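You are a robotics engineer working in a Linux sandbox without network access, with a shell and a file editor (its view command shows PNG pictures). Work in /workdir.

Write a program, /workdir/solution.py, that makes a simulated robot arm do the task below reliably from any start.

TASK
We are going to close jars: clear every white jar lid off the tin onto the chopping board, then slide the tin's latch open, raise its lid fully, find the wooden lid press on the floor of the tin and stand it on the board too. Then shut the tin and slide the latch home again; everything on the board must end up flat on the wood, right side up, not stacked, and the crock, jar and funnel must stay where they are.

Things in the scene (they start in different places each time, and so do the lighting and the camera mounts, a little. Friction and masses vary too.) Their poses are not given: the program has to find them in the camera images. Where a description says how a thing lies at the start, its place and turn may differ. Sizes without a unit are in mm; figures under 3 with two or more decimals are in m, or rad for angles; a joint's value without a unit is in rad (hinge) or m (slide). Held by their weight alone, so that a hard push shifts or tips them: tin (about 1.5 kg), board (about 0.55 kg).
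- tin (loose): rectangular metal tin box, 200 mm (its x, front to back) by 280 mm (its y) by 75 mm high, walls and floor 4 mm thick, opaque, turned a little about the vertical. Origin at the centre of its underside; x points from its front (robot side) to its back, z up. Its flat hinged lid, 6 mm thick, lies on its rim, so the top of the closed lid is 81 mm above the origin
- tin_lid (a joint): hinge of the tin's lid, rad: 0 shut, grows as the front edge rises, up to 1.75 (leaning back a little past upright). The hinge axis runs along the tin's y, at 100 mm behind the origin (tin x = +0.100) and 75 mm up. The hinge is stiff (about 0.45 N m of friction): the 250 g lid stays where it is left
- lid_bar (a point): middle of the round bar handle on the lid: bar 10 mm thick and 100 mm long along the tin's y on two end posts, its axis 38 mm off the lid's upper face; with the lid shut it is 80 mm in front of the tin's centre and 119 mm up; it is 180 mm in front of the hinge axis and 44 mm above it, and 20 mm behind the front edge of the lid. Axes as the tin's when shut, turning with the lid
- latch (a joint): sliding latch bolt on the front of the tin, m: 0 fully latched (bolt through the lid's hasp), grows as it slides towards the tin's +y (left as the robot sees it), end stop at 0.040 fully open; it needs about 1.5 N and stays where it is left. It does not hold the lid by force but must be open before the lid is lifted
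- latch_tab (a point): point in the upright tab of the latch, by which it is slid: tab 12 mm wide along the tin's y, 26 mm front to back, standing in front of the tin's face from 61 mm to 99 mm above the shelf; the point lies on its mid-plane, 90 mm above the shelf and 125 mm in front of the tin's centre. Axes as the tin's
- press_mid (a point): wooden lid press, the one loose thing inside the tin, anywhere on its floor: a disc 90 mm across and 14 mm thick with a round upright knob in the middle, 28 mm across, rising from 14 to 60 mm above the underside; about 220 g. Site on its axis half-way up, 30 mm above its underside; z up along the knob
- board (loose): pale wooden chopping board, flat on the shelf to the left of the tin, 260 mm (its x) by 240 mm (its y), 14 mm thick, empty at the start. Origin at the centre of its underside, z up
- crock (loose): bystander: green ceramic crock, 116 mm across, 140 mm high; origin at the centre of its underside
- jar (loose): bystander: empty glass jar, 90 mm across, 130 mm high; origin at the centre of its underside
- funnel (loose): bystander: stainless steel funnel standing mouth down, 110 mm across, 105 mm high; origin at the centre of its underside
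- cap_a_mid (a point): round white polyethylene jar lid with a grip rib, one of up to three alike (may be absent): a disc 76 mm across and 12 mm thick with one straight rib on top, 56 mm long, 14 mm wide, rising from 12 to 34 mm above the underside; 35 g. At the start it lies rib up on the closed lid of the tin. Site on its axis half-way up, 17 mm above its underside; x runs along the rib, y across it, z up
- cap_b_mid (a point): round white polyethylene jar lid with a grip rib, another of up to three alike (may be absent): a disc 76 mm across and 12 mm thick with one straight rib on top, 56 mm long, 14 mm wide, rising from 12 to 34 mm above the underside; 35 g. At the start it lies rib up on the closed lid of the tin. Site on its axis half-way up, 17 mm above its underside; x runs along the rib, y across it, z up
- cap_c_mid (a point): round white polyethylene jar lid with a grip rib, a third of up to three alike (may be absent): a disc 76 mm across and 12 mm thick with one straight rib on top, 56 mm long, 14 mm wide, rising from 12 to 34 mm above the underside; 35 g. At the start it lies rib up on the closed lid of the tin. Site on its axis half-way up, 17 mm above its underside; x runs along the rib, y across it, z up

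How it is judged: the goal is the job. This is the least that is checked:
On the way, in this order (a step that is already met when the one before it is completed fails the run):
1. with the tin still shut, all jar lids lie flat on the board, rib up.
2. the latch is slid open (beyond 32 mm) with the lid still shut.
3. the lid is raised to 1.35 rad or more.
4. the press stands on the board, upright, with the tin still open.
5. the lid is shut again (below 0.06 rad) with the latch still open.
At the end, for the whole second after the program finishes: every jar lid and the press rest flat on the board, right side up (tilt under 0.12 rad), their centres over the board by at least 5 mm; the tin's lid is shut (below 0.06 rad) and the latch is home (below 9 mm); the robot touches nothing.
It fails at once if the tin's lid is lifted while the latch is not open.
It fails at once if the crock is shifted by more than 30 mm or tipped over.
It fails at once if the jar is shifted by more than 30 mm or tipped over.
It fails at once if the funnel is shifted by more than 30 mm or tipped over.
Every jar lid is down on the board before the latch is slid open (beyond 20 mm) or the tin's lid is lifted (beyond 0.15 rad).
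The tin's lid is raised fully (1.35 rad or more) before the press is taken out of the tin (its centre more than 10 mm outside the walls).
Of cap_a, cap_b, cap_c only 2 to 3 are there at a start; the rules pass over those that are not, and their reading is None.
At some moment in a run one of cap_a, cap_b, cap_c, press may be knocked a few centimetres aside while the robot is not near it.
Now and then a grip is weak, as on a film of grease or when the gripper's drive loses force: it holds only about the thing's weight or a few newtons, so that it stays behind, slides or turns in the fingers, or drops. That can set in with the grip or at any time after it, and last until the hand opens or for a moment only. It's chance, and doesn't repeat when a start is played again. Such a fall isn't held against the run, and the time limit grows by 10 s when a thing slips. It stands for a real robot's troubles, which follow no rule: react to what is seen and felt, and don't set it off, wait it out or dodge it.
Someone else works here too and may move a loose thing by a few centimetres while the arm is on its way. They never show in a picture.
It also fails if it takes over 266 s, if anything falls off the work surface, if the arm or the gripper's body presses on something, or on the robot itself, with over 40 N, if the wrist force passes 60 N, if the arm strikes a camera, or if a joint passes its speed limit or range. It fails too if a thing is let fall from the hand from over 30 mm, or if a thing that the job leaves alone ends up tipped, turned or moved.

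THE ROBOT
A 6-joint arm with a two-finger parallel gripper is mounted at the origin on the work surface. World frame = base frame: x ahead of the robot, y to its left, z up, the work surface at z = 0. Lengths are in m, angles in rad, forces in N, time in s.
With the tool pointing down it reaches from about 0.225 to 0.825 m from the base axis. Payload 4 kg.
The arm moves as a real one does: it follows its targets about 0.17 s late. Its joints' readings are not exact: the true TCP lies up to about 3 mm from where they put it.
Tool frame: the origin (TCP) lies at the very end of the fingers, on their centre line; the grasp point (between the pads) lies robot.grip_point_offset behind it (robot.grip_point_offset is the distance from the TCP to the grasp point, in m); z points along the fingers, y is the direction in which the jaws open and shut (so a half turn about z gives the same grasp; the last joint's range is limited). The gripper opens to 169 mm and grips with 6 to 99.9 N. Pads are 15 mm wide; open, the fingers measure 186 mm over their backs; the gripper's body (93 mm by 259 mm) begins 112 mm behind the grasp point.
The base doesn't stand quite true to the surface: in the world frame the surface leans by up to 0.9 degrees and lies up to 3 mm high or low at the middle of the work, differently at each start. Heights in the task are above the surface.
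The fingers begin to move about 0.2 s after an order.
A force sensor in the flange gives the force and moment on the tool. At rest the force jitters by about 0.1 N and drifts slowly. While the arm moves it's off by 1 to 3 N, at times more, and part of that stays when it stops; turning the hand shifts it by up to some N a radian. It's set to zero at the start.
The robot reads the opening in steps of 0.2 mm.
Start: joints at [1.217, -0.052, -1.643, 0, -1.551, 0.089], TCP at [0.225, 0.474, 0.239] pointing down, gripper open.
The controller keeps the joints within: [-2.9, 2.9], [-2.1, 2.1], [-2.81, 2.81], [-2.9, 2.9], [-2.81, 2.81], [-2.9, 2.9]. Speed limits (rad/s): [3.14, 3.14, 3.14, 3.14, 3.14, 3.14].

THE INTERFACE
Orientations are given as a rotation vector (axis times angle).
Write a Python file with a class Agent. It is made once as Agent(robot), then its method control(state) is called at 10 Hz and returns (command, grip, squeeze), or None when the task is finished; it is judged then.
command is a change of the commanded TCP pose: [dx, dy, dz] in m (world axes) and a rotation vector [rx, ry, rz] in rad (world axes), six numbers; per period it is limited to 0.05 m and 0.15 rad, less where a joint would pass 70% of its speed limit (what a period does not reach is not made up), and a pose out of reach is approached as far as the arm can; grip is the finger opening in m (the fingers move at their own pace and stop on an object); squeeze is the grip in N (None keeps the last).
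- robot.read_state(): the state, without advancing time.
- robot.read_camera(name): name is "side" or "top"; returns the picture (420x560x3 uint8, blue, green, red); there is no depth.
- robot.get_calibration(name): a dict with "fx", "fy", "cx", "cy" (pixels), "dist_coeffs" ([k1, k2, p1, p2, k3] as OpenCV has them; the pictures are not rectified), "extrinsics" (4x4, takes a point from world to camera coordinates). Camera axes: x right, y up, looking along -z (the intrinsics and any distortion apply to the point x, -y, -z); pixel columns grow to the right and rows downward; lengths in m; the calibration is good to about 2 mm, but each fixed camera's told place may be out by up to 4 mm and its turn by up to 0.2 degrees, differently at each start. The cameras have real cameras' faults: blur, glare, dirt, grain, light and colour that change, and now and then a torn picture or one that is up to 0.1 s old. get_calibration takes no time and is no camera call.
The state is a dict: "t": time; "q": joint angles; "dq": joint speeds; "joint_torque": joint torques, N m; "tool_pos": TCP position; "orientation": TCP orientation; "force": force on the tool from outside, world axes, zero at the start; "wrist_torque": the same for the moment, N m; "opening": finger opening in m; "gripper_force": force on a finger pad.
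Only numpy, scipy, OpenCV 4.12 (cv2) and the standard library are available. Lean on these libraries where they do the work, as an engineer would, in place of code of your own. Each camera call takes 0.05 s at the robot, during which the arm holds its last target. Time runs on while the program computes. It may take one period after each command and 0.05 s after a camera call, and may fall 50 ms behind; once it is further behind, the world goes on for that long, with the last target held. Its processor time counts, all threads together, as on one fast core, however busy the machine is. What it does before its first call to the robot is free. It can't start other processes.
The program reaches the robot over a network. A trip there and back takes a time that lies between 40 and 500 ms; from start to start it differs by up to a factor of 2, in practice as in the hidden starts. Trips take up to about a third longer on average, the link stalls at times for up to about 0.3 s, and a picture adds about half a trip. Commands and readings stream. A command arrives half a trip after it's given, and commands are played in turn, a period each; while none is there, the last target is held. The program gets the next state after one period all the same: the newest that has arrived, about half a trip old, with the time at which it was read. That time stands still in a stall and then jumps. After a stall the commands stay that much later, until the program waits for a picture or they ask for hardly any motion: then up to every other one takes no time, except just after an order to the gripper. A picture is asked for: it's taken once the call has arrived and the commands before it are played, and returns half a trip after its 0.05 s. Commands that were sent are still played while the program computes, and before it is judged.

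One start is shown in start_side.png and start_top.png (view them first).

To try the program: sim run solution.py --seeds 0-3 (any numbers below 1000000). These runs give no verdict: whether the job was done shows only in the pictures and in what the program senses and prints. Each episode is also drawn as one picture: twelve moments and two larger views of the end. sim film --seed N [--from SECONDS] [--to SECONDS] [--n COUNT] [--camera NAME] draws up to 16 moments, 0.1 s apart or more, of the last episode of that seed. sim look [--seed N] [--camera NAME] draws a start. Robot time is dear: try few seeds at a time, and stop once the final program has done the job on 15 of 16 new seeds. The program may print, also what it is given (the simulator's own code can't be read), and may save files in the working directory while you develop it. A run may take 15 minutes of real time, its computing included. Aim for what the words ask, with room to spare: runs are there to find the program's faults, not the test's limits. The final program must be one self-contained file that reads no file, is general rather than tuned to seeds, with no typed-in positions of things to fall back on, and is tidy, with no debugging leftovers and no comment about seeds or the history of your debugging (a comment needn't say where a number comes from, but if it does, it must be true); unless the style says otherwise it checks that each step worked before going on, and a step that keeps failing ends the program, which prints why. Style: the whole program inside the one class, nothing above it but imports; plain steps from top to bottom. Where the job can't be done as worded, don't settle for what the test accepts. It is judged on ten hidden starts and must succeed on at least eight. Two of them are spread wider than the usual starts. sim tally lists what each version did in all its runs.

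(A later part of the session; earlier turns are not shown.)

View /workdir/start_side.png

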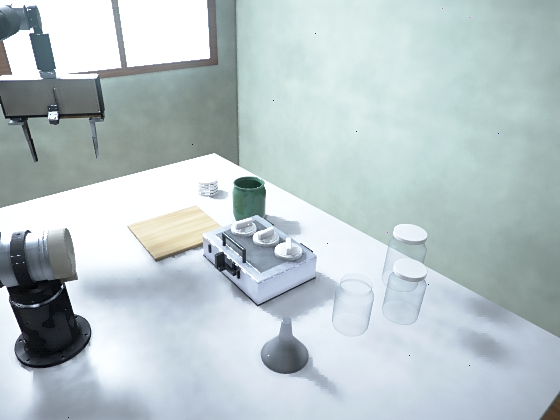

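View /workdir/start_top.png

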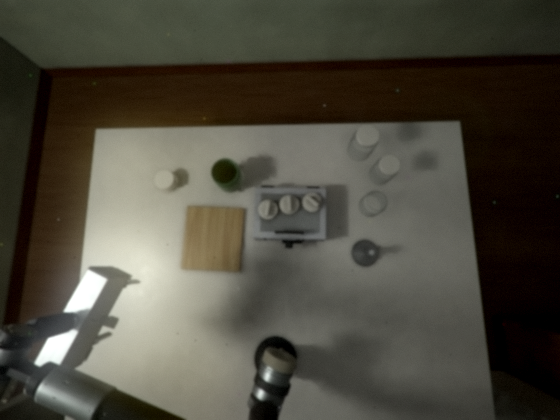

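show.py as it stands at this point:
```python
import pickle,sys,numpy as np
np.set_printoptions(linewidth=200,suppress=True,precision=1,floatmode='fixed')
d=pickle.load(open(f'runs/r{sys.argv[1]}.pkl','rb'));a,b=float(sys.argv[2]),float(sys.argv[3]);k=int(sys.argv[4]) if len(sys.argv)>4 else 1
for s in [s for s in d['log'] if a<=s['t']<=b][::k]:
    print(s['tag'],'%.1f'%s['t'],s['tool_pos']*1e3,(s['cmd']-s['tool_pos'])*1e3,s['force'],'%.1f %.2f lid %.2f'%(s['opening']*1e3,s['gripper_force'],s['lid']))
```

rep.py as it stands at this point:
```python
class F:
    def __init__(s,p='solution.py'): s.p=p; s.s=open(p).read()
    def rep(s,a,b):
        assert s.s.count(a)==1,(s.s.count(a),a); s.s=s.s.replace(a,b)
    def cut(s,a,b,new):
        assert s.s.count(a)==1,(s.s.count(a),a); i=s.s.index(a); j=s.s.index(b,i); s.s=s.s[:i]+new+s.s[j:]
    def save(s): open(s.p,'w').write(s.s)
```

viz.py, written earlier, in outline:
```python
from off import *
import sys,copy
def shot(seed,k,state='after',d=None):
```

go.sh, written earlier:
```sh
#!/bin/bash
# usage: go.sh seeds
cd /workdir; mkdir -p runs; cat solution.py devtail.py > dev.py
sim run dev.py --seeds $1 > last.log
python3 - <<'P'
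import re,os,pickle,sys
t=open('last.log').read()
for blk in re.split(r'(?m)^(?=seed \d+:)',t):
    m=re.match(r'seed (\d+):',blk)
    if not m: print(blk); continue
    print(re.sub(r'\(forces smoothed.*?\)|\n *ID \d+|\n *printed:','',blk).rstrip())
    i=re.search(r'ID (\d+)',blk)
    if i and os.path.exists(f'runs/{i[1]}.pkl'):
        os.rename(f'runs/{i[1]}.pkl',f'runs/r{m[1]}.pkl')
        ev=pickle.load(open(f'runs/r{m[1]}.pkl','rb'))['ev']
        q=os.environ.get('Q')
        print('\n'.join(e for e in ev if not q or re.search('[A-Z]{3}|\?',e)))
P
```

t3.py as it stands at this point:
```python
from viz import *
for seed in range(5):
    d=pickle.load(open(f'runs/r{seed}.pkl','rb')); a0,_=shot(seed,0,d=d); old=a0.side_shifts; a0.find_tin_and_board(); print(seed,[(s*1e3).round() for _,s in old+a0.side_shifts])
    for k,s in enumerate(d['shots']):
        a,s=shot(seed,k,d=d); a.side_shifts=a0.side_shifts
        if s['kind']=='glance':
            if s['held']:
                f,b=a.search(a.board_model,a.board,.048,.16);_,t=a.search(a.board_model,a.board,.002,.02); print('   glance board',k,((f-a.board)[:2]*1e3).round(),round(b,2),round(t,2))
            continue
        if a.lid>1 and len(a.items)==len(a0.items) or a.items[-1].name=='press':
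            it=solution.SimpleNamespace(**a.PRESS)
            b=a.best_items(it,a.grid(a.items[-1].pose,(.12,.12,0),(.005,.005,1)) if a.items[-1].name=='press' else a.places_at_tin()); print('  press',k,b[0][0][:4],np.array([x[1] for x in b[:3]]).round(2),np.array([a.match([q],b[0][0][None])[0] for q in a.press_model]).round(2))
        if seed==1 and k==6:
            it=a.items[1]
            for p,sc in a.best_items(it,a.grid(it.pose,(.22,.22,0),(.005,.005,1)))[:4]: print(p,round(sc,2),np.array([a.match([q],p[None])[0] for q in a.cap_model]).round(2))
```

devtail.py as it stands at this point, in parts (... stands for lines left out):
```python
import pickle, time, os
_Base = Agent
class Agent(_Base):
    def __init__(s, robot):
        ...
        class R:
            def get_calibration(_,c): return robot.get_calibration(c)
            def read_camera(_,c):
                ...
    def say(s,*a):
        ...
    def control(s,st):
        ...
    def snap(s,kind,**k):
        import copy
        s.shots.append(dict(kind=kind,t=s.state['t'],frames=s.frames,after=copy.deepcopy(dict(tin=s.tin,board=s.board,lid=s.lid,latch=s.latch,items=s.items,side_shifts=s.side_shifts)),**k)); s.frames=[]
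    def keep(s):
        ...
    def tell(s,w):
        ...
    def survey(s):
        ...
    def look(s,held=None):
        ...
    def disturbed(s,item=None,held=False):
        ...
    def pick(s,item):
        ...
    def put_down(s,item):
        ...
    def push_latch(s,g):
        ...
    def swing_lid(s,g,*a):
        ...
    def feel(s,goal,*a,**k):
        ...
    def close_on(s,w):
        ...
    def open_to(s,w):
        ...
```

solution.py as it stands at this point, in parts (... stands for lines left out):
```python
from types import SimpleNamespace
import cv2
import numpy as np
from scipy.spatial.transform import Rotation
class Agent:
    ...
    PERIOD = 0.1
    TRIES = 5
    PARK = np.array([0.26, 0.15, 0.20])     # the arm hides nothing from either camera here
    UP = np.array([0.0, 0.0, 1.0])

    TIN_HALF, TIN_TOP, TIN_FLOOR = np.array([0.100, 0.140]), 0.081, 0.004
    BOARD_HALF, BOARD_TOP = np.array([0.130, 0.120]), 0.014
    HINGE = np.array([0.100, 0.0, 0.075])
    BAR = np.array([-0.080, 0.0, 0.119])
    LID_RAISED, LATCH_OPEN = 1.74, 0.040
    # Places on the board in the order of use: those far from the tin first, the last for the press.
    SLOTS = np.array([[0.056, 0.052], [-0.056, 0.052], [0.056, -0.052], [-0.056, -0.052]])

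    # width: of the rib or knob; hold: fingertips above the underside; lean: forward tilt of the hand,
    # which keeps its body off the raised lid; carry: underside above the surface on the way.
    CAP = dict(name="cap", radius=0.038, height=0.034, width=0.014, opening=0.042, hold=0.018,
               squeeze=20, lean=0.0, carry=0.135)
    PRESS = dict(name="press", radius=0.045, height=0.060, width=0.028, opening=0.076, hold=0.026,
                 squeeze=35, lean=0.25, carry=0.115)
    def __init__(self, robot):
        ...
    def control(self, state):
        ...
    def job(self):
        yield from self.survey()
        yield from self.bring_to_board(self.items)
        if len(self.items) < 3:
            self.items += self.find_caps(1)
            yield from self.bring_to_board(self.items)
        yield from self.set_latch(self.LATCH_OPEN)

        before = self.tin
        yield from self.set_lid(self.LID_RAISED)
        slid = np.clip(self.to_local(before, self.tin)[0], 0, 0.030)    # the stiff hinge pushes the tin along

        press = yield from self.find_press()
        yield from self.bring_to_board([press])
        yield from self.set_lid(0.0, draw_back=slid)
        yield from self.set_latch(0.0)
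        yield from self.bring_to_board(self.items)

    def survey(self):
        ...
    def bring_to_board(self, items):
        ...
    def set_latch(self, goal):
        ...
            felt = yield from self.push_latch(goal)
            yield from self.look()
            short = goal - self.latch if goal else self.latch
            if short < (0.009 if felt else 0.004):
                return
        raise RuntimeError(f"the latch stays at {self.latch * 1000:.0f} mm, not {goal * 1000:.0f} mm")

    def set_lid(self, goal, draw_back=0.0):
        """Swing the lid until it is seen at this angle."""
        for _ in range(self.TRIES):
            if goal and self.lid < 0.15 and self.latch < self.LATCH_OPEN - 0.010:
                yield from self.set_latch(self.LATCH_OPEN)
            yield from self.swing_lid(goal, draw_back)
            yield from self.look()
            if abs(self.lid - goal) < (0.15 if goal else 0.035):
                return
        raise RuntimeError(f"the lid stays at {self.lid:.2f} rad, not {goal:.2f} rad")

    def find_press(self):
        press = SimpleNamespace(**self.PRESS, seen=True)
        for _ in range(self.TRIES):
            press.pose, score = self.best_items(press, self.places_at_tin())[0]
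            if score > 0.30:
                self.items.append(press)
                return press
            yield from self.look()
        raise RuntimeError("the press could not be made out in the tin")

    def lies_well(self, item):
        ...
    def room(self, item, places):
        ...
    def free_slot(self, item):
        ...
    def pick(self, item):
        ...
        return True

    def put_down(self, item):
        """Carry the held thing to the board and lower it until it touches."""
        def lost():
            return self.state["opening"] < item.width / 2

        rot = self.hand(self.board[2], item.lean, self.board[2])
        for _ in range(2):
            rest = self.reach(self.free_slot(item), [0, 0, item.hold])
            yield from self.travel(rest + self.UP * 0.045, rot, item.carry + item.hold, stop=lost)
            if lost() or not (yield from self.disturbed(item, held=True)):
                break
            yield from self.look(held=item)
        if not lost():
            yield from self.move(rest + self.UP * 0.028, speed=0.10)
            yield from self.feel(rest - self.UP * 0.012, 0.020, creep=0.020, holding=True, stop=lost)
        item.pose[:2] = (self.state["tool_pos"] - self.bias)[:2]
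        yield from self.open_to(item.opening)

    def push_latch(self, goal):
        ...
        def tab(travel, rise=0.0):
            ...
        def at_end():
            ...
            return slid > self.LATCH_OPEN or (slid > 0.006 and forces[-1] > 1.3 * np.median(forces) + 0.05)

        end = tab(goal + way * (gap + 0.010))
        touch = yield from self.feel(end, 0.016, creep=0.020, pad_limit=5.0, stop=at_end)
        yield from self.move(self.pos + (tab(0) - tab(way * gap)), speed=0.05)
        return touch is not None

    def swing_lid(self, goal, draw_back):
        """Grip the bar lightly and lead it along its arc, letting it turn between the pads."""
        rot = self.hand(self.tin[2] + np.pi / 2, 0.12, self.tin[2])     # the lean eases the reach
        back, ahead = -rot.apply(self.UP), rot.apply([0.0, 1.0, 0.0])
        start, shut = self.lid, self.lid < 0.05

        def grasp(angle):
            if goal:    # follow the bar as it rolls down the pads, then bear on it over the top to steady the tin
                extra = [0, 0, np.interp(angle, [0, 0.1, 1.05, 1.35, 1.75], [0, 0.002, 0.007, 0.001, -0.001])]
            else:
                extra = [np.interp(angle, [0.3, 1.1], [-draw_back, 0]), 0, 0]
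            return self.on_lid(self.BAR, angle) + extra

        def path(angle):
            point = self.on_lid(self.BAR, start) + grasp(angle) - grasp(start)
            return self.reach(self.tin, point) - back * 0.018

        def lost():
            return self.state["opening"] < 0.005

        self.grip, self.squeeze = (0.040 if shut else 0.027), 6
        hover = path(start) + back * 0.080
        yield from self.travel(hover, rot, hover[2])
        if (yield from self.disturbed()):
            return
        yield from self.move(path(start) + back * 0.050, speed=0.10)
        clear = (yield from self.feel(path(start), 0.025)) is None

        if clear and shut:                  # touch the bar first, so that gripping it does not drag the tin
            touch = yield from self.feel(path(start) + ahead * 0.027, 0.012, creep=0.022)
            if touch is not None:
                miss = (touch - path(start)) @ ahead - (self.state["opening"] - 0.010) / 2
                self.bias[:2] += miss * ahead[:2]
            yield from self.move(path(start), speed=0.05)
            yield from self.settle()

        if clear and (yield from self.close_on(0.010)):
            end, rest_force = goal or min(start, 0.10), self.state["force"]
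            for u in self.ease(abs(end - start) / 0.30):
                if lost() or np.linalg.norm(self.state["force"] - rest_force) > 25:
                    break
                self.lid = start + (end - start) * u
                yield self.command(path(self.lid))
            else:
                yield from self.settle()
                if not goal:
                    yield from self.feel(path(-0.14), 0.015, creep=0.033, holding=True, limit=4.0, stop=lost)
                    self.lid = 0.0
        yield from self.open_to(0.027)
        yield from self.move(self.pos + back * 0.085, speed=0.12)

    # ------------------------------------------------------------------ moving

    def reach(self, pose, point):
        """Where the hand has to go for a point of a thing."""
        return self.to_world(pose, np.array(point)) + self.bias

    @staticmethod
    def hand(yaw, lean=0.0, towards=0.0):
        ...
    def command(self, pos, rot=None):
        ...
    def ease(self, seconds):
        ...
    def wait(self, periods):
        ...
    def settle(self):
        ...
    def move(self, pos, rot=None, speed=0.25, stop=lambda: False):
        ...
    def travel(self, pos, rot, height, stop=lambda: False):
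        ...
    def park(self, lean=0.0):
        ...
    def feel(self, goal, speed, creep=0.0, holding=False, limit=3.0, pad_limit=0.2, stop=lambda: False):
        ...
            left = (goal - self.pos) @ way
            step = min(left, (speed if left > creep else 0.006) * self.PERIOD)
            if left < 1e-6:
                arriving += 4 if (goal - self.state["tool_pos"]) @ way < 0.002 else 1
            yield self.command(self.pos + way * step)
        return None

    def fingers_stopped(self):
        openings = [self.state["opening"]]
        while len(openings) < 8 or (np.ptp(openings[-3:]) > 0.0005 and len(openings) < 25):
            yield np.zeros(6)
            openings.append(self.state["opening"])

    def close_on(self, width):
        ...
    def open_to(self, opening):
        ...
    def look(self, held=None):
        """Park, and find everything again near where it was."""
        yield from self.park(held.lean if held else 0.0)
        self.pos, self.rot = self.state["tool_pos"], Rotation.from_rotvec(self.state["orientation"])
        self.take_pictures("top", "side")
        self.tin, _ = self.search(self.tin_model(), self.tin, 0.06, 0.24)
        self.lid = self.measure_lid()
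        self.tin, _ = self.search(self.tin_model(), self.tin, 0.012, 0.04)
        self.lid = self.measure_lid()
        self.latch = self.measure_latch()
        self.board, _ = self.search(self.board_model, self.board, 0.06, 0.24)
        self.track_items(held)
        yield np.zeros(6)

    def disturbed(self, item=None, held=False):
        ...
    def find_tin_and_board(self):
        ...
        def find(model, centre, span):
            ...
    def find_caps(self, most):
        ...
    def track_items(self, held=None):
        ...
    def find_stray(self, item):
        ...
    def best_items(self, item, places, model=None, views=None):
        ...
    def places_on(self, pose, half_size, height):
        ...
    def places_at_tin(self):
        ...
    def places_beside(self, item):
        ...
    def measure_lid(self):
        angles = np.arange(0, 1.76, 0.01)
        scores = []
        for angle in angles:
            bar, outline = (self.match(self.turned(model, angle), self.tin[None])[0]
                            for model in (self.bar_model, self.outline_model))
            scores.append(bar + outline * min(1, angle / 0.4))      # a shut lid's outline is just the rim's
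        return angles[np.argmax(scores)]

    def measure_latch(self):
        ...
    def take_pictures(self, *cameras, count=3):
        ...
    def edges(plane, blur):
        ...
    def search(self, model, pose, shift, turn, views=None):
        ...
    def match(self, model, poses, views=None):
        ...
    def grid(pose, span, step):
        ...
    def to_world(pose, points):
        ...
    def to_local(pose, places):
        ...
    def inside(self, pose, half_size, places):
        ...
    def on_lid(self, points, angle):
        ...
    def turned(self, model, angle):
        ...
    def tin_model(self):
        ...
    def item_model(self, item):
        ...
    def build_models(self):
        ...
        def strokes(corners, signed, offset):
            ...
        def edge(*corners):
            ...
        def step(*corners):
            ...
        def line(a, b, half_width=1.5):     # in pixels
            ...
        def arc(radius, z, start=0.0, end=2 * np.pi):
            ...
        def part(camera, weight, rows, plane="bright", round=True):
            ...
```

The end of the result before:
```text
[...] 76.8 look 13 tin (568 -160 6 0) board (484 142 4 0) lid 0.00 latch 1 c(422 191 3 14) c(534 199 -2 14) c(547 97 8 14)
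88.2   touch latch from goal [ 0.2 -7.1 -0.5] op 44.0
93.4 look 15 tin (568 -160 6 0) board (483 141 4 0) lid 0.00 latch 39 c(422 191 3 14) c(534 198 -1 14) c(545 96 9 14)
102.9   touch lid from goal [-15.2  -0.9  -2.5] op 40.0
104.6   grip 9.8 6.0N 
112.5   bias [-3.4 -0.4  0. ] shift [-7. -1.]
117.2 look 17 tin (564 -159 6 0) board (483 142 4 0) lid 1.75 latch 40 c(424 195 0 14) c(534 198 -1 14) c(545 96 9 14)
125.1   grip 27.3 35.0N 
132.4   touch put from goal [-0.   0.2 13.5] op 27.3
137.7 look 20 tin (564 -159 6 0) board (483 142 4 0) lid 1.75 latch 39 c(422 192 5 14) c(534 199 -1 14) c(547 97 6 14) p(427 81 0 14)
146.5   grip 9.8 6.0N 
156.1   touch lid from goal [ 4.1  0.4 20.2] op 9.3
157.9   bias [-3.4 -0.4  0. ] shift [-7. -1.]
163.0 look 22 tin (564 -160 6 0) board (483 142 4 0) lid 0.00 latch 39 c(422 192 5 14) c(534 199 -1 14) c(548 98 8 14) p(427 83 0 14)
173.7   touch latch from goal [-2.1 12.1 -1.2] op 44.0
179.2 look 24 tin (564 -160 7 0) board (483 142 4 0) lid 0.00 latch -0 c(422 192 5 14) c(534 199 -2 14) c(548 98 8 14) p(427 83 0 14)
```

```bash
cd /workdir; python3 viz.py 34:8 34:10 34:12; python3 show.py 34 69.5 79 4;  python3 show.py 34 91.5 95 3
```

View /tmp/a.png

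```text
lid 69.6 [501.3 -96.7 110.4] [ 0.3 -0.4 -0.4] [ 0.6 -0.1 -0.1] 27.1 0.00 lid 0.05
lid 70.0 [501.5 -96.7 109.8] [ 0.1 -0.4  0.3] [0.5 0.1 0.1] 27.1 0.00 lid 0.05
lid 70.4 [501.5 -96.5 108.9] [ 0.2 -0.6  1.1] [ 2.4 -0.4 -1.9] 9.8 6.00 lid 0.05
lid 70.8 [501.5 -96.5 108.9] [ 1.4 -0.6  5.5] [ 2.4 -0.4 -1.9] 9.8 6.00 lid 0.07
lid 71.2 [502.6 -96.5 113.2] [ 4.2 -0.5 12.9] [ 2.8 -1.1 -5.2] 9.8 6.00 lid 0.13
lid 71.6 [506.6 -96.4 126.3] [ 7.5 -0.3 16.6] [ 3.0 -0.5 -5.4] 9.8 6.00 lid 0.23
lid 72.0 [513.2 -96.2 143.1] [12.5 -0.0 20.3] [-0.6  0.3 -3.6] 9.8 6.00 lid 0.36
lid 72.4 [526.4 -96.2 164.4] [16.0  0.5 20.8] [-1.8  0.0 -2.6] 9.8 6.00 lid 0.50
lid 72.8 [543.3 -95.5 185.9] [20.8  0.5 20.5] [-1.7 -0.8 -3.4] 9.8 6.00 lid 0.66
lid 73.2 [565.8 -94.5 207.3] [24.5  0.5 17.3] [-1.9 -0.8 -2.6] 9.8 6.00 lid 0.83
lid 73.6 [592.1 -93.6 225.2] [27.2  0.5 13.1] [-2.2  0.0 -2.6] 9.5 6.00 lid 1.00
lid 74.0 [621.2 -92.6 238.6] [28.2  0.6  5.1] [-3.4 -0.1 -1.6] 9.5 6.00 lid 1.17
lid 74.4 [650.6 -91.7 243.4] [27.8  0.7 -0.6] [-2.9 -0.9  0.6] 9.3 6.00 lid 1.33
lid 74.8 [679.6 -90.7 243.3] [24.8  0.7 -3.2] [-2.5  0.1  4.2] 9.3 6.06 lid 1.47
lid 75.2 [705.9 -90.3 243.0] [19.8  1.0 -7.7] [-4.8  0.4 11.1] 9.3 6.00 lid 1.59
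lid 75.6 [727.2 -89.7 238.6] [14.2  0.9 -8.6] [-5.6 -0.2 10.2] 9.8 6.00 lid 1.67
lid 76.0 [742.7 -89.0 233.4] [ 7.9  0.6 -7.3] [-5.1 -0.0 10.1] 9.8 6.00 lid 1.73
lid 76.2 [749.0 -88.8 230.9] [ 3.7  0.4 -5.7] [-4.9 -0.4 10.5] 9.8 6.00 lid 1.74
lid 76.8 [753.6 -88.7 229.4] [-0.8  0.3 -4.2] [-4.9 -0.3 11.5] 9.8 6.00 lid 1.74
lid 77.2 [753.9 -88.7 229.4] [-1.2  0.3 -4.2] [-5.1  0.1 11.6] 9.8 6.00 lid 1.74
lid 77.6 [753.9 -88.7 229.4] [-1.2  0.3 -4.2] [-5.4 -0.3 11.8] 9.8 6.00 lid 1.74
lid 78.0 [753.9 -87.2 225.9] [-1.2 -1.2 -0.7] [ 1.3 -0.7  0.1] 26.9 0.00 lid 1.74
lid 78.4 [753.0 -86.9 224.2] [-2.5 -1.5 19.2] [ 1.0 -0.2  0.4] 27.1 0.00 lid 1.74
lid 78.8 [749.8 -88.1 240.8] [-5.0 -0.5 50.5] [ 1.2  0.4 -1.5] 27.1 0.00 lid 1.74
lid 91.5 [747.6 -88.4 241.1] [ 0.9 -0.3  1.1] [ 0.7 -0.5  0.4] 27.1 0.00 lid 1.38
lid 91.8 [749.4 -88.4 241.2] [-0.9 -0.3  1.0] [ 2.6  0.1 -0.2] 9.5 5.98 lid 1.38
lid 92.1 [748.6 -88.4 241.0] [ 3.5 -0.0  0.9] [ 3.9 -1.1 -2.5] 9.5 6.00 lid 1.40
lid 92.4 [746.7 -88.6 240.0] [21.1  1.2 -0.3] [-1.8 -0.5  3.2] 9.5 6.01 lid 1.48
lid 92.7 [759.3 -89.5 239.9] [28.9  3.6 -5.1] [-5.1 -0.7  7.7] 9.5 5.98 lid 1.60
lid 93.0 [779.3 -89.3 238.1] [26.4  4.5 -9.6] [-5.1 -0.7 11.3] 9.8 6.00 lid 1.70
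lid 93.3 [798.3 -88.0 232.0] [14.6  3.8 -6.6] [-5.3 -0.8 11.4] 9.8 6.00 lid 1.74
lid 93.6 [808.4 -87.3 227.7] [ 4.5  3.1 -2.4] [-4.6 -1.2 11.5] 9.8 6.00 lid 1.74
lid 93.9 [809.7 -87.2 227.4] [ 3.2  3.0 -2.0] [-5.5 -1.2 11.3] 9.8 6.00 lid 1.74
lid 94.2 [809.8 -87.2 227.4] [ 3.2  3.0 -2.0] [-5.3 -0.8 11.8] 9.8 6.00 lid 1.74
lid 94.5 [809.8 -87.2 227.4] [ 3.2  3.0 -2.0] [-5.6 -0.9 10.8] 9.8 6.00 lid 1.74
lid 94.8 [810.2 -86.9 225.2] [2.7 2.7 0.1] [ 0.9 -0.5 -1.1] 20.9 0.00 lid 1.74
```

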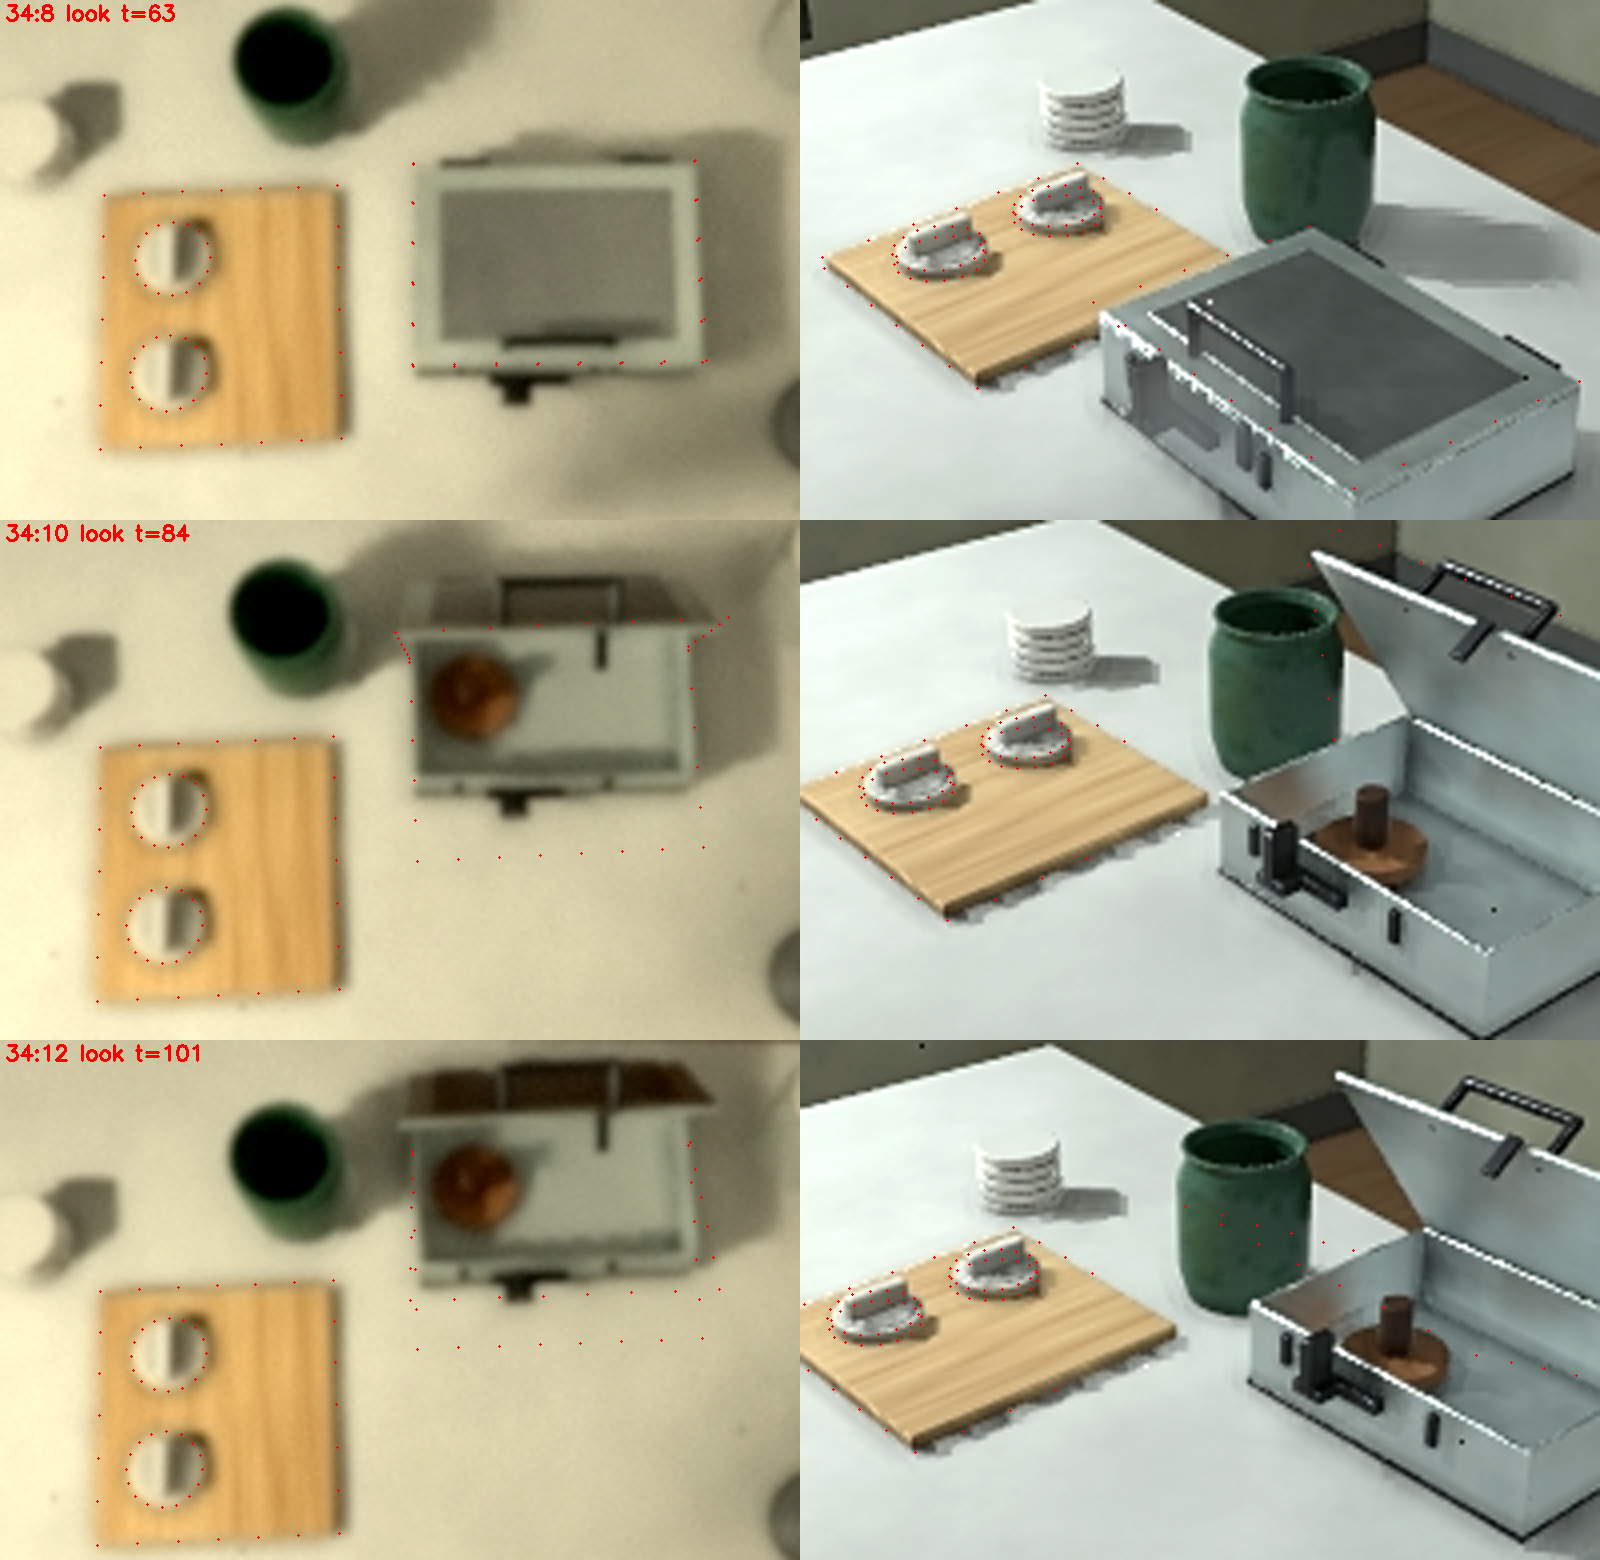

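```bash
cd /workdir; python3 - <<'E'
from rep import F
f=F()
f.rep("""            scores.append(bar + outline * min(1, angle / 0.4))      # a shut lid's outline is just the rim's""",
"""            scores.append(bar + outline * np.interp(angle, [0.15, 0.45], [0, 1]))   # else it matches the rim""")
f.save()
E
cat > t7.py <<'E'
from viz import *
import sys
for seed in sys.argv[1:]:
    d=pickle.load(open(f'runs/r{seed}.pkl','rb')); g=[s['gripper_force'] for s in d['log'] if s['tag']=='latch' and s['gripper_force']>.2]
    out=[]
    for k,s in enumerate(d['shots']):
        if s['kind']=='glance': continue
        a,s=shot(seed,k,d=d); old=a.tin.copy(); t=time.process_time()
        a.tin,sc=a.search(a.body_model,a.tin,.10,.2); t=time.process_time()-t; a.lid=a.measure_lid(); b=a.tin; a.tin,s2=a.search(a.tin_model(),a.tin,.012,.04)
        out.append('%.0f/%.0f %.2f/%.2f L%.2f'%(np.linalg.norm((b-old)[:2])*1e3,np.linalg.norm((a.tin-old)[:2])*1e3,sc,s2,a.measure_lid()))
    print(seed,'latch',np.round([np.median(g),max(g)],2) if g else '','%.2fs'%t,' | '.join(out))
a,s=shot(34,8)
for m in a.bar_model+a.outline_model: print(np.array([a.match(a.turned([m],t),a.tin[None])[0] for t in np.arange(-.02,.12,.01)]).round(2))
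E
python3 t7.py 0 1 2 3 4 5 8 11 32 33 34 35
```

```text
0 latch [0.62 1.23] 0.17s 2/1 0.66/0.59 L0.00 | 1/0 0.66/0.59 L0.00 | 1/0 0.66/0.59 L0.00 | 2/0 0.60/0.58 L0.00 | 1/0 0.55/0.57 L1.63 | 1/0 0.56/0.57 L1.62 | 2/0 0.60/0.57 L0.00 | 1/0 0.67/0.59 L0.00
1 latch  0.14s 0/0 0.66/0.58 L0.00 | 0/0 0.66/0.59 L0.00 | 0/0 0.66/0.61 L0.00 | 0/0 0.66/0.61 L0.00 | 0/0 0.66/0.61 L0.00 | 0/0 0.66/0.61 L0.00 | 0/0 0.66/0.61 L0.00
2 latch [0.62 1.32] 0.15s 1/0 0.67/0.66 L0.00 | 2/0 0.67/0.66 L0.00 | 1/0 0.67/0.66 L0.00 | 1/0 0.63/0.65 L0.00 | 1/0 0.61/0.62 L1.67 | 0/0 0.63/0.64 L1.68 | 1/0 0.64/0.66 L0.00 | 1/0 0.67/0.67 L0.00
3 latch [0.62 1.12] 0.17s 2/1 0.69/0.65 L0.00 | 2/0 0.69/0.67 L0.00 | 1/0 0.73/0.70 L0.00 | 2/0 0.71/0.69 L0.00 | 0/0 0.67/0.64 L1.66 | 0/0 0.65/0.62 L1.66 | 2/0 0.73/0.70 L0.00 | 2/0 0.73/0.70 L0.00
4 latch [0.61 1.24] 0.16s 1/0 0.72/0.72 L0.00 | 1/0 0.72/0.72 L0.00 | 0/0 0.71/0.72 L0.00 | 1/0 0.74/0.74 L0.00 | 1/0 0.65/0.71 L0.00 | 0/0 0.65/0.62 L1.60 | 0/0 0.65/0.62 L1.60 | 0/0 0.67/0.71 L0.00 | 1/0 0.72/0.73 L0.00
5 latch  0.17s 0/0 0.70/0.69 L0.00 | 0/0 0.70/0.70 L0.00 | 0/0 0.70/0.70 L0.00 | 0/0 0.70/0.70 L0.00 | 0/0 0.71/0.70 L0.00 | 0/0 0.70/0.70 L0.00
8 latch  0.16s 1/0 0.71/0.70 L0.00 | 1/0 0.73/0.72 L0.00 | 1/0 0.74/0.72 L0.00 | 1/0 0.73/0.72 L0.00 | 1/0 0.73/0.72 L0.00 | 1/0 0.74/0.72 L0.00 | 1/0 0.73/0.72 L0.00 | 1/0 0.74/0.72 L0.00
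11 latch  0.16s 1/0 0.70/0.68 L0.00 | 0/0 0.69/0.67 L0.00 | 0/0 0.68/0.66 L0.00 | 0/0 0.69/0.67 L0.00 | 0/0 0.68/0.67 L0.00 | 0/0 0.69/0.67 L0.00 | 0/0 0.68/0.67 L0.00 | 0/0 0.69/0.68 L0.00 | 0/0 0.69/0.68 L0.00 | 0/0 0.68/0.67 L0.00 | 0/0 0.69/0.67 L0.00
32 latch [0.62 1.35] 0.17s 1/0 0.71/0.72 L0.00 | 1/0 0.70/0.72 L0.00 | 1/0 0.71/0.72 L0.00 | 2/0 0.64/0.69 L0.00 | 0/1 0.64/0.60 L1.73 | 1/0 0.66/0.60 L1.74 | 1/0 0.65/0.70 L0.00 | 1/0 0.70/0.72 L0.00
33 latch [0.61 1.3 ] 0.15s 1/0 0.67/0.63 L0.00 | 1/0 0.68/0.65 L0.00 | 1/0 0.67/0.64 L0.00 | 1/0 0.68/0.64 L0.00 | 1/0 0.67/0.64 L0.00 | 2/0 0.64/0.63 L0.00 | 0/0 0.59/0.58 L1.75 | 0/0 0.61/0.59 L1.75 | 2/0 0.62/0.63 L0.00 | 2/0 0.66/0.64 L0.00
34 latch [0.61 1.17] 0.17s 2/0 0.68/0.61 L0.00 | 2/0 0.69/0.63 L0.04 | 2/0 0.69/0.63 L0.04 | 2/1 0.66/0.61 L0.04 | 80/80 0.65/0.60 L0.95 | 88/88 0.66/0.64 L0.92 | 88/87 0.66/0.64 L0.92 | 88/87 0.66/0.63 L0.92 | 88/88 0.66/0.64 L0.92
35 latch [0.62 1.27] 0.16s 0/0 0.67/0.70 L0.00 | 0/0 0.65/0.70 L0.00 | 0/0 0.65/0.70 L0.00 | 0/0 0.65/0.71 L0.00 | 0/0 0.65/0.71 L0.00 | 0/0 0.67/0.72 L0.00 | 0/0 0.67/0.73 L0.00 | 0/0 0.66/0.65 L1.75 | 0/0 0.66/0.65 L1.75 | 0/0 0.66/0.73 L0.00 | 0/0 0.65/0.72 L0.00
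[ 0.86  0.87  0.87  0.86  0.85  0.84  0.82  0.75  0.58  0.42  0.25  0.07 -0.03 -0.06]
[ 0.5   0.42  0.23  0.06 -0.    0.07  0.23  0.35  0.34  0.24  0.1  -0.01 -0.02 -0.01]
[0.69 0.69 0.68 0.68 0.68 0.67 0.67 0.66 0.66 0.65 0.64 0.63 0.62 0.6 ]
[0.38 0.39 0.37 0.24 0.2  0.39 0.47 0.45 0.38 0.32 0.25 0.19 0.17 0.16]
```

```bash
cd /workdir; python3 - <<'E'
from rep import F
f=F()
f.rep("LID_RAISED, LATCH_OPEN = 1.74, 0.040","LID_STEEP, LID_RAISED, LATCH_OPEN = 1.0, 1.73, 0.040")
f.cut("\n        before = self.tin\n","        yield from self.set_latch(0.0)","""        yield from self.set_lid(self.LID_RAISED)
        press = yield from self.find_press()
        yield from self.bring_to_board([press])
        yield from self.set_lid(0.0)
""")
f.cut("    def set_lid","    def find_press",'''    def set_lid(self, goal):
        """Swing the lid until it is seen at this angle; having felt it land, a rougher sight will do."""
        for _ in range(self.TRIES):
            if goal and self.lid < 0.15 and self.latch < self.LATCH_OPEN - 0.010:
                yield from self.set_latch(self.LATCH_OPEN)
            landed = yield from self.swing_lid(goal)
            yield from self.look()
            if self.lid > goal - 0.12 if goal else self.lid < (0.075 if landed else 0.025):
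                return
        raise RuntimeError(f"the lid stays at {self.lid:.2f} rad, not {goal:.2f} rad")

''')
f.cut("    def swing_lid","    # ------------------------------------------------------------------ moving",'''    def swing_lid(self, goal):
        """Take the lid by its bar to a goal angle. True if it was felt to land on the rim.

        A push on the bar of a steep lid slides the tin rather than turning the stiff hinge. There the
        hand grips firmly and turns with the lid, so that the pads supply the torque. Below that it
        grips lightly and turns the other way, letting the bar roll between the pads.
        """
        start = 0.0 if goal and self.lid < 0.12 else self.lid
        knee = max(start, self.LID_STEEP) if goal else min(start, self.LID_STEEP)
        if not (yield from self.grip_bar(start)):
            done = False
        elif goal:
            done = yield from self.lead_flat_lid(start, knee)
            if done:
                self.take_pictures("side", count=2)
                self.tin, _ = self.search(self.body_model, self.tin, 0.032, 0.08)
                yield from self.lead_steep_lid(knee, goal)
        else:
            done = ((yield from self.lead_steep_lid(start, knee))
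                    and (yield from self.lead_flat_lid(knee, min(knee, 0.10))))
            if done:
                touch = yield from self.feel(self.at_bar(-0.14)[0], 0.015, creep=0.033, holding=True,
                                             limit=4.0, stop=self.empty)
                done = touch is not None and not self.empty()
        yield from self.open_to(0.027)
        yield from self.move(self.pos - self.rot.apply(self.UP) * 0.085, speed=0.12)
        return done

    def at_bar(self, angle, depth=0.020):
        """The hand's place and turn with its fingertips this far past the bar."""
        lean = 0.12 + np.interp(angle, [0.10, self.LID_STEEP, self.LID_RAISED],
                                [0, self.LID_RAISED - self.LID_STEEP, 0])
        rot = self.hand(self.tin[2] + np.pi / 2, lean, self.tin[2])
        return self.reach(self.tin, self.on_lid(self.BAR, angle)) + rot.apply(self.UP) * depth, rot

    def grip_bar(self, angle):
        self.grip, self.squeeze = (0.027 if angle else 0.040), 6
        hover, rot = self.at_bar(angle, -0.060)
        yield from self.travel(hover, rot, hover[2])
        if (yield from self.disturbed()):
            return False
        yield from self.move(self.at_bar(angle, -0.030)[0], speed=0.10)
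        grasp, _ = self.at_bar(angle)
        if (yield from self.feel(grasp, 0.022)) is not None:
            return False
        if not angle:                       # touch the bar first, so that gripping it does not drag the tin
            ahead = rot.apply([0.0, 1.0, 0.0])
            touch = yield from self.feel(grasp + ahead * 0.027, 0.012, creep=0.022)
            if touch is not None:
                self.bias[:2] += ((touch - grasp) @ ahead - (self.state["opening"] - 0.010) / 2) * ahead[:2]
            yield from self.move(self.at_bar(angle)[0], speed=0.05)
            yield from self.settle()
        return (yield from self.close_on(0.010))

    def lead_flat_lid(self, start, end):
        def hand_at(angle):                 # a rising bar rolls towards the fingertips
            return self.at_bar(angle, 0.020 - 0.009 * max(0, angle - start))

        self.squeeze = 6
        return (yield from self.lead(hand_at, start, end))

    def lead_steep_lid(self, start, end):
        hinge, pos, rot = self.reach(self.tin, self.HINGE), self.pos, self.rot
        axis = np.array([-np.sin(self.tin[2]), np.cos(self.tin[2]), 0])

        def hand_at(angle):
            turn = Rotation.from_rotvec(axis * (angle - start))
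            return hinge + turn.apply(pos - hinge), turn * rot

        self.squeeze = 20
        return (yield from self.lead(hand_at, start, end))

    def lead(self, hand_at, start, end):
        """Follow the lid between two angles. False if the bar slips out or something jams."""
        if start == end:
            return True
        yield from self.wait(2)
        rest_force = self.state["force"]
        for u in self.ease(abs(end - start) / 0.30):
            if self.empty() or np.linalg.norm(self.state["force"] - rest_force) > 25:
                return False
            yield self.command(*hand_at(start + (end - start) * u))
        yield from self.settle()
        return not self.empty()

''')
f.cut("        def lost():\n            return self.state[\"opening\"] < item.width / 2\n\n","        rot = self.hand(self.board[2]","")
f.s=f.s.replace("stop=lost","stop=self.empty").replace("lost()","self.empty()")
f.rep("    def fingers_stopped(self):",'''    def empty(self):
        """The gripping fingers have shut on nothing."""
        return self.state["opening"] < 0.005

    def fingers_stopped(self):''')
f.rep("""        self.tin, _ = self.search(self.tin_model(), self.tin, 0.06, 0.24)
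""","""        self.tin, _ = self.search(self.body_model, self.tin, 0.10, 0.24)
""")
f.rep("angles = np.arange(0, 1.76, 0.01)","angles = np.arange(-0.03, 1.76, 0.01)")
f.rep("return angles[np.argmax(scores)]","return max(0.0, angles[np.argmax(scores)])")
f.save()
E
./go.sh 34-34; Q=1 ./go.sh 36-38
```

```text

seed 34: ran (173.63 s, 5.17 s of it while the program computed)
  peaks : {'wrist_N': 16.25, 'joint_speed': 0.52}
    Done.
seed 34 drawn, picture: /workdir/pics/film_48_34.png
1 run
2.0 survey 0 tin (577 -95 2 0) board (526 241 4 0) lid 0.00 latch 2 c(575 -64 70 81) c(612 -172 -21 81)
10.6   grip 13.8 20.0N 
18.2   touch put from goal [ 2.1 -0.7 13.4] op 13.8
24.5 look 3 tin (577 -95 2 0) board (526 243 4 0) lid 0.00 latch 3 c(582 294 3 14) c(612 -172 -21 81)
31.6   grip 13.8 19.9N 
39.5   touch put from goal [-0.4  0.1 13.8] op 13.8
45.5 look 6 tin (577 -95 2 0) board (526 243 4 0) lid 0.00 latch 3 c(582 294 3 14) c(465 290 1 14)
57.0   touch latch from goal [-0.1 -6.7 -0.5] op 44.0
62.5 look 8 tin (577 -94 2 0) board (526 243 4 0) lid 0.00 latch 38 c(582 294 3 14) c(465 290 1 14)
72.2   touch lid from goal [-14.7   0.4  -2.4] op 40.0
73.7   grip 9.8 6.0N 
84.1   bias [-2.8 -0.1  0. ] shift [-3.5  0.5]
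89.0 look 10 tin (622 -95 1 0) board (527 243 4 0) lid 1.50 latch 38 c(582 294 4 14) c(465 290 1 14)
97.0   grip 9.8 6.0N 
100.9   bias [-2.8 -0.1  0. ] shift [-3.5  0.5]
105.8 look 12 tin (622 -95 1 0) board (527 243 4 0) lid 1.71 latch 38 c(582 294 3 14) c(465 290 1 14)
114.0   grip 27.3 35.0N 
121.5   touch put from goal [-0.6  0.6 13.2] op 27.3
127.1 look 15 tin (622 -95 1 0) board (527 244 4 0) lid 1.71 latch 38 c(582 294 4 14) c(465 290 1 14) p(469 180 0 14)
136.4   grip 9.8 6.0N 
148.9   touch lid from goal [ 1.9 -0.3 12.5] op 8.9
150.7   bias [-2.8 -0.1  0. ] shift [-3.5  0.5]
155.8 look 17 tin (618 -93 2 0) board (527 244 4 0) lid 0.00 latch 39 c(582 294 4 14) c(465 290 1 14) p(469 180 0 14)
166.4   touch latch from goal [-1.2 12.5 -1.1] op 44.0
172.2 look 19 tin (618 -94 3 0) board (527 244 4 0) lid 0.00 latch -0 c(582 294 4 14) c(465 290 1 14) p(469 180 0 14)

seed 36: ran (170.59 s, 5.22 s of it while the program computed)
  peaks : {'wrist_N': 14.35, 'joint_speed': 0.52}; upsets: ['cap_c knocked at 46.0 s']
    Done.

seed 37: stopped at 205.23 s: the program stopped with an error, or used up its computing time (205.23 s, 6.4 s of it while the program computed)
  peaks : {'wrist_N': 16.7, 'joint_speed': 0.45}
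    Traceback (most recent call last):
      File "/workdir/dev.py", line 753, in control
        pickle.dump(dict(log=s.log,shots=s.shots,ev=s.ev,cal=s.cal),open(f'/workdir/runs/{s.id}.pkl','wb'))
        ~~~~~~~~~~~^^^^^^^^^^^^^^^^^^^^^^^^^^^^^^^^^^^^^^^^^^^^^^^^^^^^^^^^^^^^^^^^^^^^^^^^^^^^^^^^^^^^^^^^
    OSError: [Errno 27] File too large
    Done.
Traceback (most recent call last):
  File "<stdin>", line 10, in <module>
_pickle.UnpicklingError: pickle data was truncated
```

```bash
cd /workdir; cat last.log | grep -v ID; python3 - <<'E'
from rep import F
d=F('devtail.py'); d.rep("frames=s.frames,","frames=[(c,np.median([im for k,im in s.frames if k==c],0).astype(np.uint8)) for c in {k for k,_ in s.frames}],"); d.save()
import re,os,pickle
t=open('last.log').read(); i=re.findall(r'ID (\d+)',t)[-1]
if os.path.exists(f'runs/{i}.pkl'): os.rename(f'runs/{i}.pkl','runs/r38.pkl')
for s in(36,38):
  try: print('\n'.join(pickle.load(open(f'runs/r{s}.pkl','rb'))['ev']))
  except Exception as e: print(e)
E
python3 show.py 34 73.6 83 3
```

```text
seed 36: ran (170.59 s, 5.22 s of it while the program computed)
  peaks (forces smoothed over 0.04 s; joint_speed as a share of its limit): {'wrist_N': 14.35, 'joint_speed': 0.52}; upsets: ['cap_c knocked at 46.0 s']
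  printed:
    Done.
seed 37: stopped at 205.23 s: the program stopped with an error, or used up its computing time (205.23 s, 6.4 s of it while the program computed)
  peaks (forces smoothed over 0.04 s; joint_speed as a share of its limit): {'wrist_N': 16.7, 'joint_speed': 0.45}
  printed:
    Traceback (most recent call last):
      File "/workdir/dev.py", line 753, in control
        pickle.dump(dict(log=s.log,shots=s.shots,ev=s.ev,cal=s.cal),open(f'/workdir/runs/{s.id}.pkl','wb'))
        ~~~~~~~~~~~^^^^^^^^^^^^^^^^^^^^^^^^^^^^^^^^^^^^^^^^^^^^^^^^^^^^^^^^^^^^^^^^^^^^^^^^^^^^^^^^^^^^^^^^
    OSError: [Errno 27] File too large
    Done.
seed 38: ran (183.01 s, 5.87 s of it while the program computed)
  peaks (forces smoothed over 0.04 s; joint_speed as a share of its limit): {'wrist_N': 15.39, 'joint_speed': 0.56}; upsets: ['board was moved 34 mm at 4.4 s']
  printed:
    Done.
seed 36 drawn, picture: /workdir/pics/film_51_36.png
seed 37 drawn, picture: /workdir/pics/film_51_37.png
seed 38 drawn, picture: /workdir/pics/film_51_38.png
3 run
2.1 survey 0 tin (544 -116 -2 0) board (495 234 3 0) lid 0.00 latch 1 c(562 -172 -38 81) c(545 -69 -43 81)
10.9   grip 14.0 19.3N 
19.4   touch put from goal [ 2.8  0.7 12.5] op 14.0
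25.6 look 3 tin (544 -116 -1 0) board (495 235 3 0) lid 0.00 latch 2 c(562 -173 -38 81) c(547 289 -3 14)
32.3   grip 14.0 19.7N 
40.4   touch put from goal [ 0.2 -0.1 12.3] op 14.0
45.8 look 6 tin (544 -116 -1 0) board (495 236 3 0) lid 0.00 latch 2 c(434 284 -2 14) c(547 289 -8 14)
57.6   touch latch from goal [-0.6 -4.3 -0.6] op 44.0
62.6 look 8 tin (544 -115 -2 0) board (495 235 3 0) lid 0.00 latch 39 c(434 283 -4 14) c(542 244 -1 14)
72.3   touch lid from goal [-13.3   0.7  -2.3] op 40.0
73.8   grip 9.3 6.0N 
83.9   bias [-1.5  0.1  0. ] shift [ 4. 12.]
88.5 look 10 tin (576 -119 -2 0) board (496 235 3 0) lid 1.57 latch 40 c(434 283 -6 14) c(542 243 -9 14)
96.3   grip 9.8 6.0N 
100.1   bias [-1.5  0.1  0. ] shift [ 4. 12.]
104.7 look 12 tin (576 -120 -2 0) board (496 235 3 0) lid 1.72 latch 42 c(434 283 -6 14) c(542 243 -9 14)
112.8   grip 27.3 35.0N 
120.6   touch put from goal [-0.2  0.4 12.2] op 27.3
125.9 look 15 tin (576 -120 -2 0) board (495 235 3 0) lid 1.71 latch 42 c(434 284 -2 14) c(542 244 -1 14) p(438 175 0 14)
134.9   grip 9.8 6.0N 
146.8   touch lid from goal [ 2.7 -0.5 15.3] op 8.9
148.6   bias [-1.5  0.1  0. ] shift [ 4. 12.]
153.6 look 17 tin (574 -118 -2 0) board (495 235 3 0) lid 0.00 latch 41 c(434 284 -2 14) c(542 244 -1 14) p(438 175 0 14)
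163.7   touch latch from goal [-0.2 14.9 -1.1] op 44.0
169.2 look 19 tin (574 -119 -1 0) board (495 235 3 0) lid 0.00 latch 1 c(434 284 -2 14) c(542 244 -1 14) p(438 175 0 14)
2.0 survey 0 tin (509 -180 1 0) board (457 150 -1 0) lid 0.00 latch 1 c(536 -179 -47 81) c(524 -264 80 81) c(535 -90 62 81)
10.5   grip 14.0 19.7N 
14.3 DISTURBED 2
19.1 look 3 tin (509 -180 2 0) board (462 117 -0 0) lid 0.00 latch 4 c(537 -179 -47 81) c(524 -264 79 81) c(535 -90 62 81)
25.2   touch look from goal [-0.6 -0.7  9.6] op 14.0
30.8 look 5 tin (509 -180 2 0) board (462 118 -0 0) lid 0.00 latch 5 c(536 -178 -47 81) c(524 -264 80 81) c(518 171 -1 14)
37.5   grip 13.8 19.9N 
46.0   touch put from goal [-0.2 -0.2  6.5] op 14.0
51.1 look 8 tin (509 -180 2 0) board (462 118 -0 0) lid 0.00 latch 5 c(407 172 -1 14) c(524 -264 82 81) c(518 171 -1 14)
58.3   grip 13.8 20.0N 
67.2   touch put from goal [-1.  -0.7  8. ] op 13.8
73.0 look 11 tin (509 -180 2 0) board (462 118 -0 0) lid 0.00 latch 5 c(407 172 -1 14) c(523 70 1 14) c(518 171 -1 14)
84.0   touch latch from goal [-0.1 -9.  -0.6] op 44.0
89.3 look 13 tin (508 -179 2 0) board (462 118 -0 0) lid 0.00 latch 41 c(407 172 -1 14) c(523 70 1 14) c(518 171 -1 14)
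98.4   touch lid from goal [-16.1   0.4  -2.4] op 40.0
99.9   grip 9.8 6.0N 
110.1   bias [-4.2 -0.1  0. ] shift [2. 7.]
114.9 look 15 tin (523 -179 3 0) board (462 118 0 0) lid 1.66 latch 43 c(408 173 0 14) c(523 70 1 14) c(518 171 1 14)
122.9   grip 27.3 35.0N 
131.5   touch put from goal [0.1 0.3 7.8] op 27.3
137.1 look 18 tin (523 -179 3 0) board (462 118 0 0) lid 1.66 latch 43 c(407 173 1 14) c(523 69 0 14) c(518 171 -1 14) p(402 64 0 14)
145.9   grip 9.8 6.0N 
157.9   touch lid from goal [ 2.   0.5 14.4] op 8.9
159.7   bias [-4.2 -0.1  0. ] shift [2. 7.]
164.8 look 20 tin (519 -178 2 0) board (462 118 -0 0) lid 0.00 latch 41 c(407 173 1 14) c(523 70 2 14) c(518 171 -1 14) p(402 64 0 14)
175.9   touch latch from goal [-0.4  9.9 -0.1] op 44.0
181.6 look 22 tin (520 -178 3 0) board (462 118 -0 0) lid 0.00 latch 2 c(407 173 1 14) c(523 70 1 14) c(518 171 -1 14) p(402 64 0 14)
lid 73.7 [496.5 -97.0  98.7] [-0.4 -0.3  0.4] [ 2.8 -0.1 -0.3] 9.8 6.00 lid 0.00
lid 74.0 [496.5 -97.0  98.7] [ 0.1 -0.3  2.1] [ 3.9 -0.5 -0.8] 9.8 6.00 lid 0.00
lid 74.3 [495.3 -96.8  98.7] [ 3.3 -0.4 10.3] [ 4.4 -0.4  0.0] 9.8 6.00 lid 0.00
lid 74.6 [494.8 -96.4 104.4] [ 8.6 -0.7 18.3] [ 2.3  0.3 -4.2] 9.8 6.00 lid 0.00
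lid 74.9 [499.6 -96.6 117.6] [12.2 -0.1 22.5] [-0.4  0.5 -4.8] 9.8 6.00 lid 0.00
lid 75.2 [509.5 -96.7 135.9] [14.0  0.3 23.8] [-0.3  0.4 -4.8] 9.8 6.00 lid 0.00
lid 75.5 [520.2 -96.3 154.5] [17.9  0.4 25.1] [ 0.9  0.0 -4.2] 9.8 6.00 lid 0.00
lid 75.8 [534.1 -95.7 173.9] [20.8  0.5 24.0] [ 3.5 -0.9 -5.2] 9.8 6.00 lid 0.00
lid 76.1 [550.1 -94.8 192.3] [22.6  0.2 21.4] [ 4.4 -1.4 -6.4] 9.8 6.00 lid 0.00
lid 76.2 [557.7 -94.4 199.8] [32.1  0.4 26.3] [ 4.0 -1.1 -7.1] 9.8 6.00 lid 0.00
lid 76.7 [575.0 -93.5 214.7] [29.8 -0.0 20.2] [ 3.7  0.4 -8.1] 9.8 6.00 lid 0.00
lid 77.0 [590.7 -92.8 225.6] [25.0 -0.3 14.8] [ 4.1  0.1 -8.8] 9.8 6.00 lid 0.00
lid 77.3 [604.7 -92.1 233.6] [16.5 -0.8  9.2] [  4.5  -0.1 -10.1] 9.8 6.00 lid 0.00
lid 77.6 [615.3 -91.8 239.1] [ 6.3 -1.1  3.9] [  4.2   0.2 -11.0] 9.8 6.00 lid 0.00
lid 77.9 [620.4 -92.2 241.7] [ 1.3 -0.7  1.3] [ 4.6 -0.1 -9.8] 9.8 6.00 lid 0.00
lid 78.6 [621.2 -92.4 242.4] [ 0.9 -0.5  0.7] [ 4.4  0.6 -9.9] 9.3 20.00 lid 0.00
lid 78.9 [621.3 -92.4 242.3] [ 7.7 -0.4  2.7] [ 5.4  0.8 -8.2] 9.3 20.00 lid 0.00
lid 79.2 [626.1 -93.0 243.0] [16.4  0.4  5.0] [  3.8  -0.1 -10.6] 9.3 20.00 lid 0.00
lid 79.5 [638.2 -92.9 246.4] [22.4  0.5  3.9] [  2.6   0.1 -11.1] 9.3 20.00 lid 0.00
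lid 79.8 [655.5 -92.3 248.8] [26.0  0.3  1.7] [  2.4   1.3 -11.5] 9.3 20.00 lid 0.00
lid 80.1 [676.5 -92.1 250.3] [26.0  0.4 -2.1] [  0.9   0.1 -11.8] 9.3 20.00 lid 0.00
lid 80.4 [697.7 -91.8 249.1] [23.7  0.4 -5.2] [  0.4  -0.1 -10.6] 9.3 20.01 lid 0.00
lid 80.7 [720.0 -91.9 248.5] [16.2  0.7 -9.5] [-0.8  0.7 -4.0] 9.3 20.00 lid 0.00
lid 80.9 [731.1 -91.5 247.9] [ 13.8   0.5 -12.6] [-0.4  0.5  1.0] 9.3 20.00 lid 0.00
lid 81.3 [746.2 -91.1 246.1] [  0.6   0.0 -11.6] [-0.1 -0.2  5.6] 9.3 20.00 lid 0.00
lid 81.6 [752.7 -90.8 244.9] [ -5.9  -0.2 -10.4] [ 0.8 -0.2  8.8] 9.3 20.00 lid 0.00
lid 81.9 [753.9 -90.8 244.7] [ -7.1  -0.2 -10.1] [0.8 0.3 8.6] 9.3 20.00 lid 0.00
lid 82.2 [753.9 -90.8 244.7] [ -7.1  -0.2 -10.1] [0.6 0.2 8.4] 9.3 20.00 lid 0.00
lid 82.5 [753.9 -90.8 244.7] [ -7.1  -0.2 -10.1] [0.9 0.3 8.5] 9.3 20.00 lid 0.00
lid 82.8 [752.6 -90.7 242.3] [-5.7 -0.4 -7.8] [ 1.3  0.1 -0.3] 23.8 0.00 lid 0.00
```

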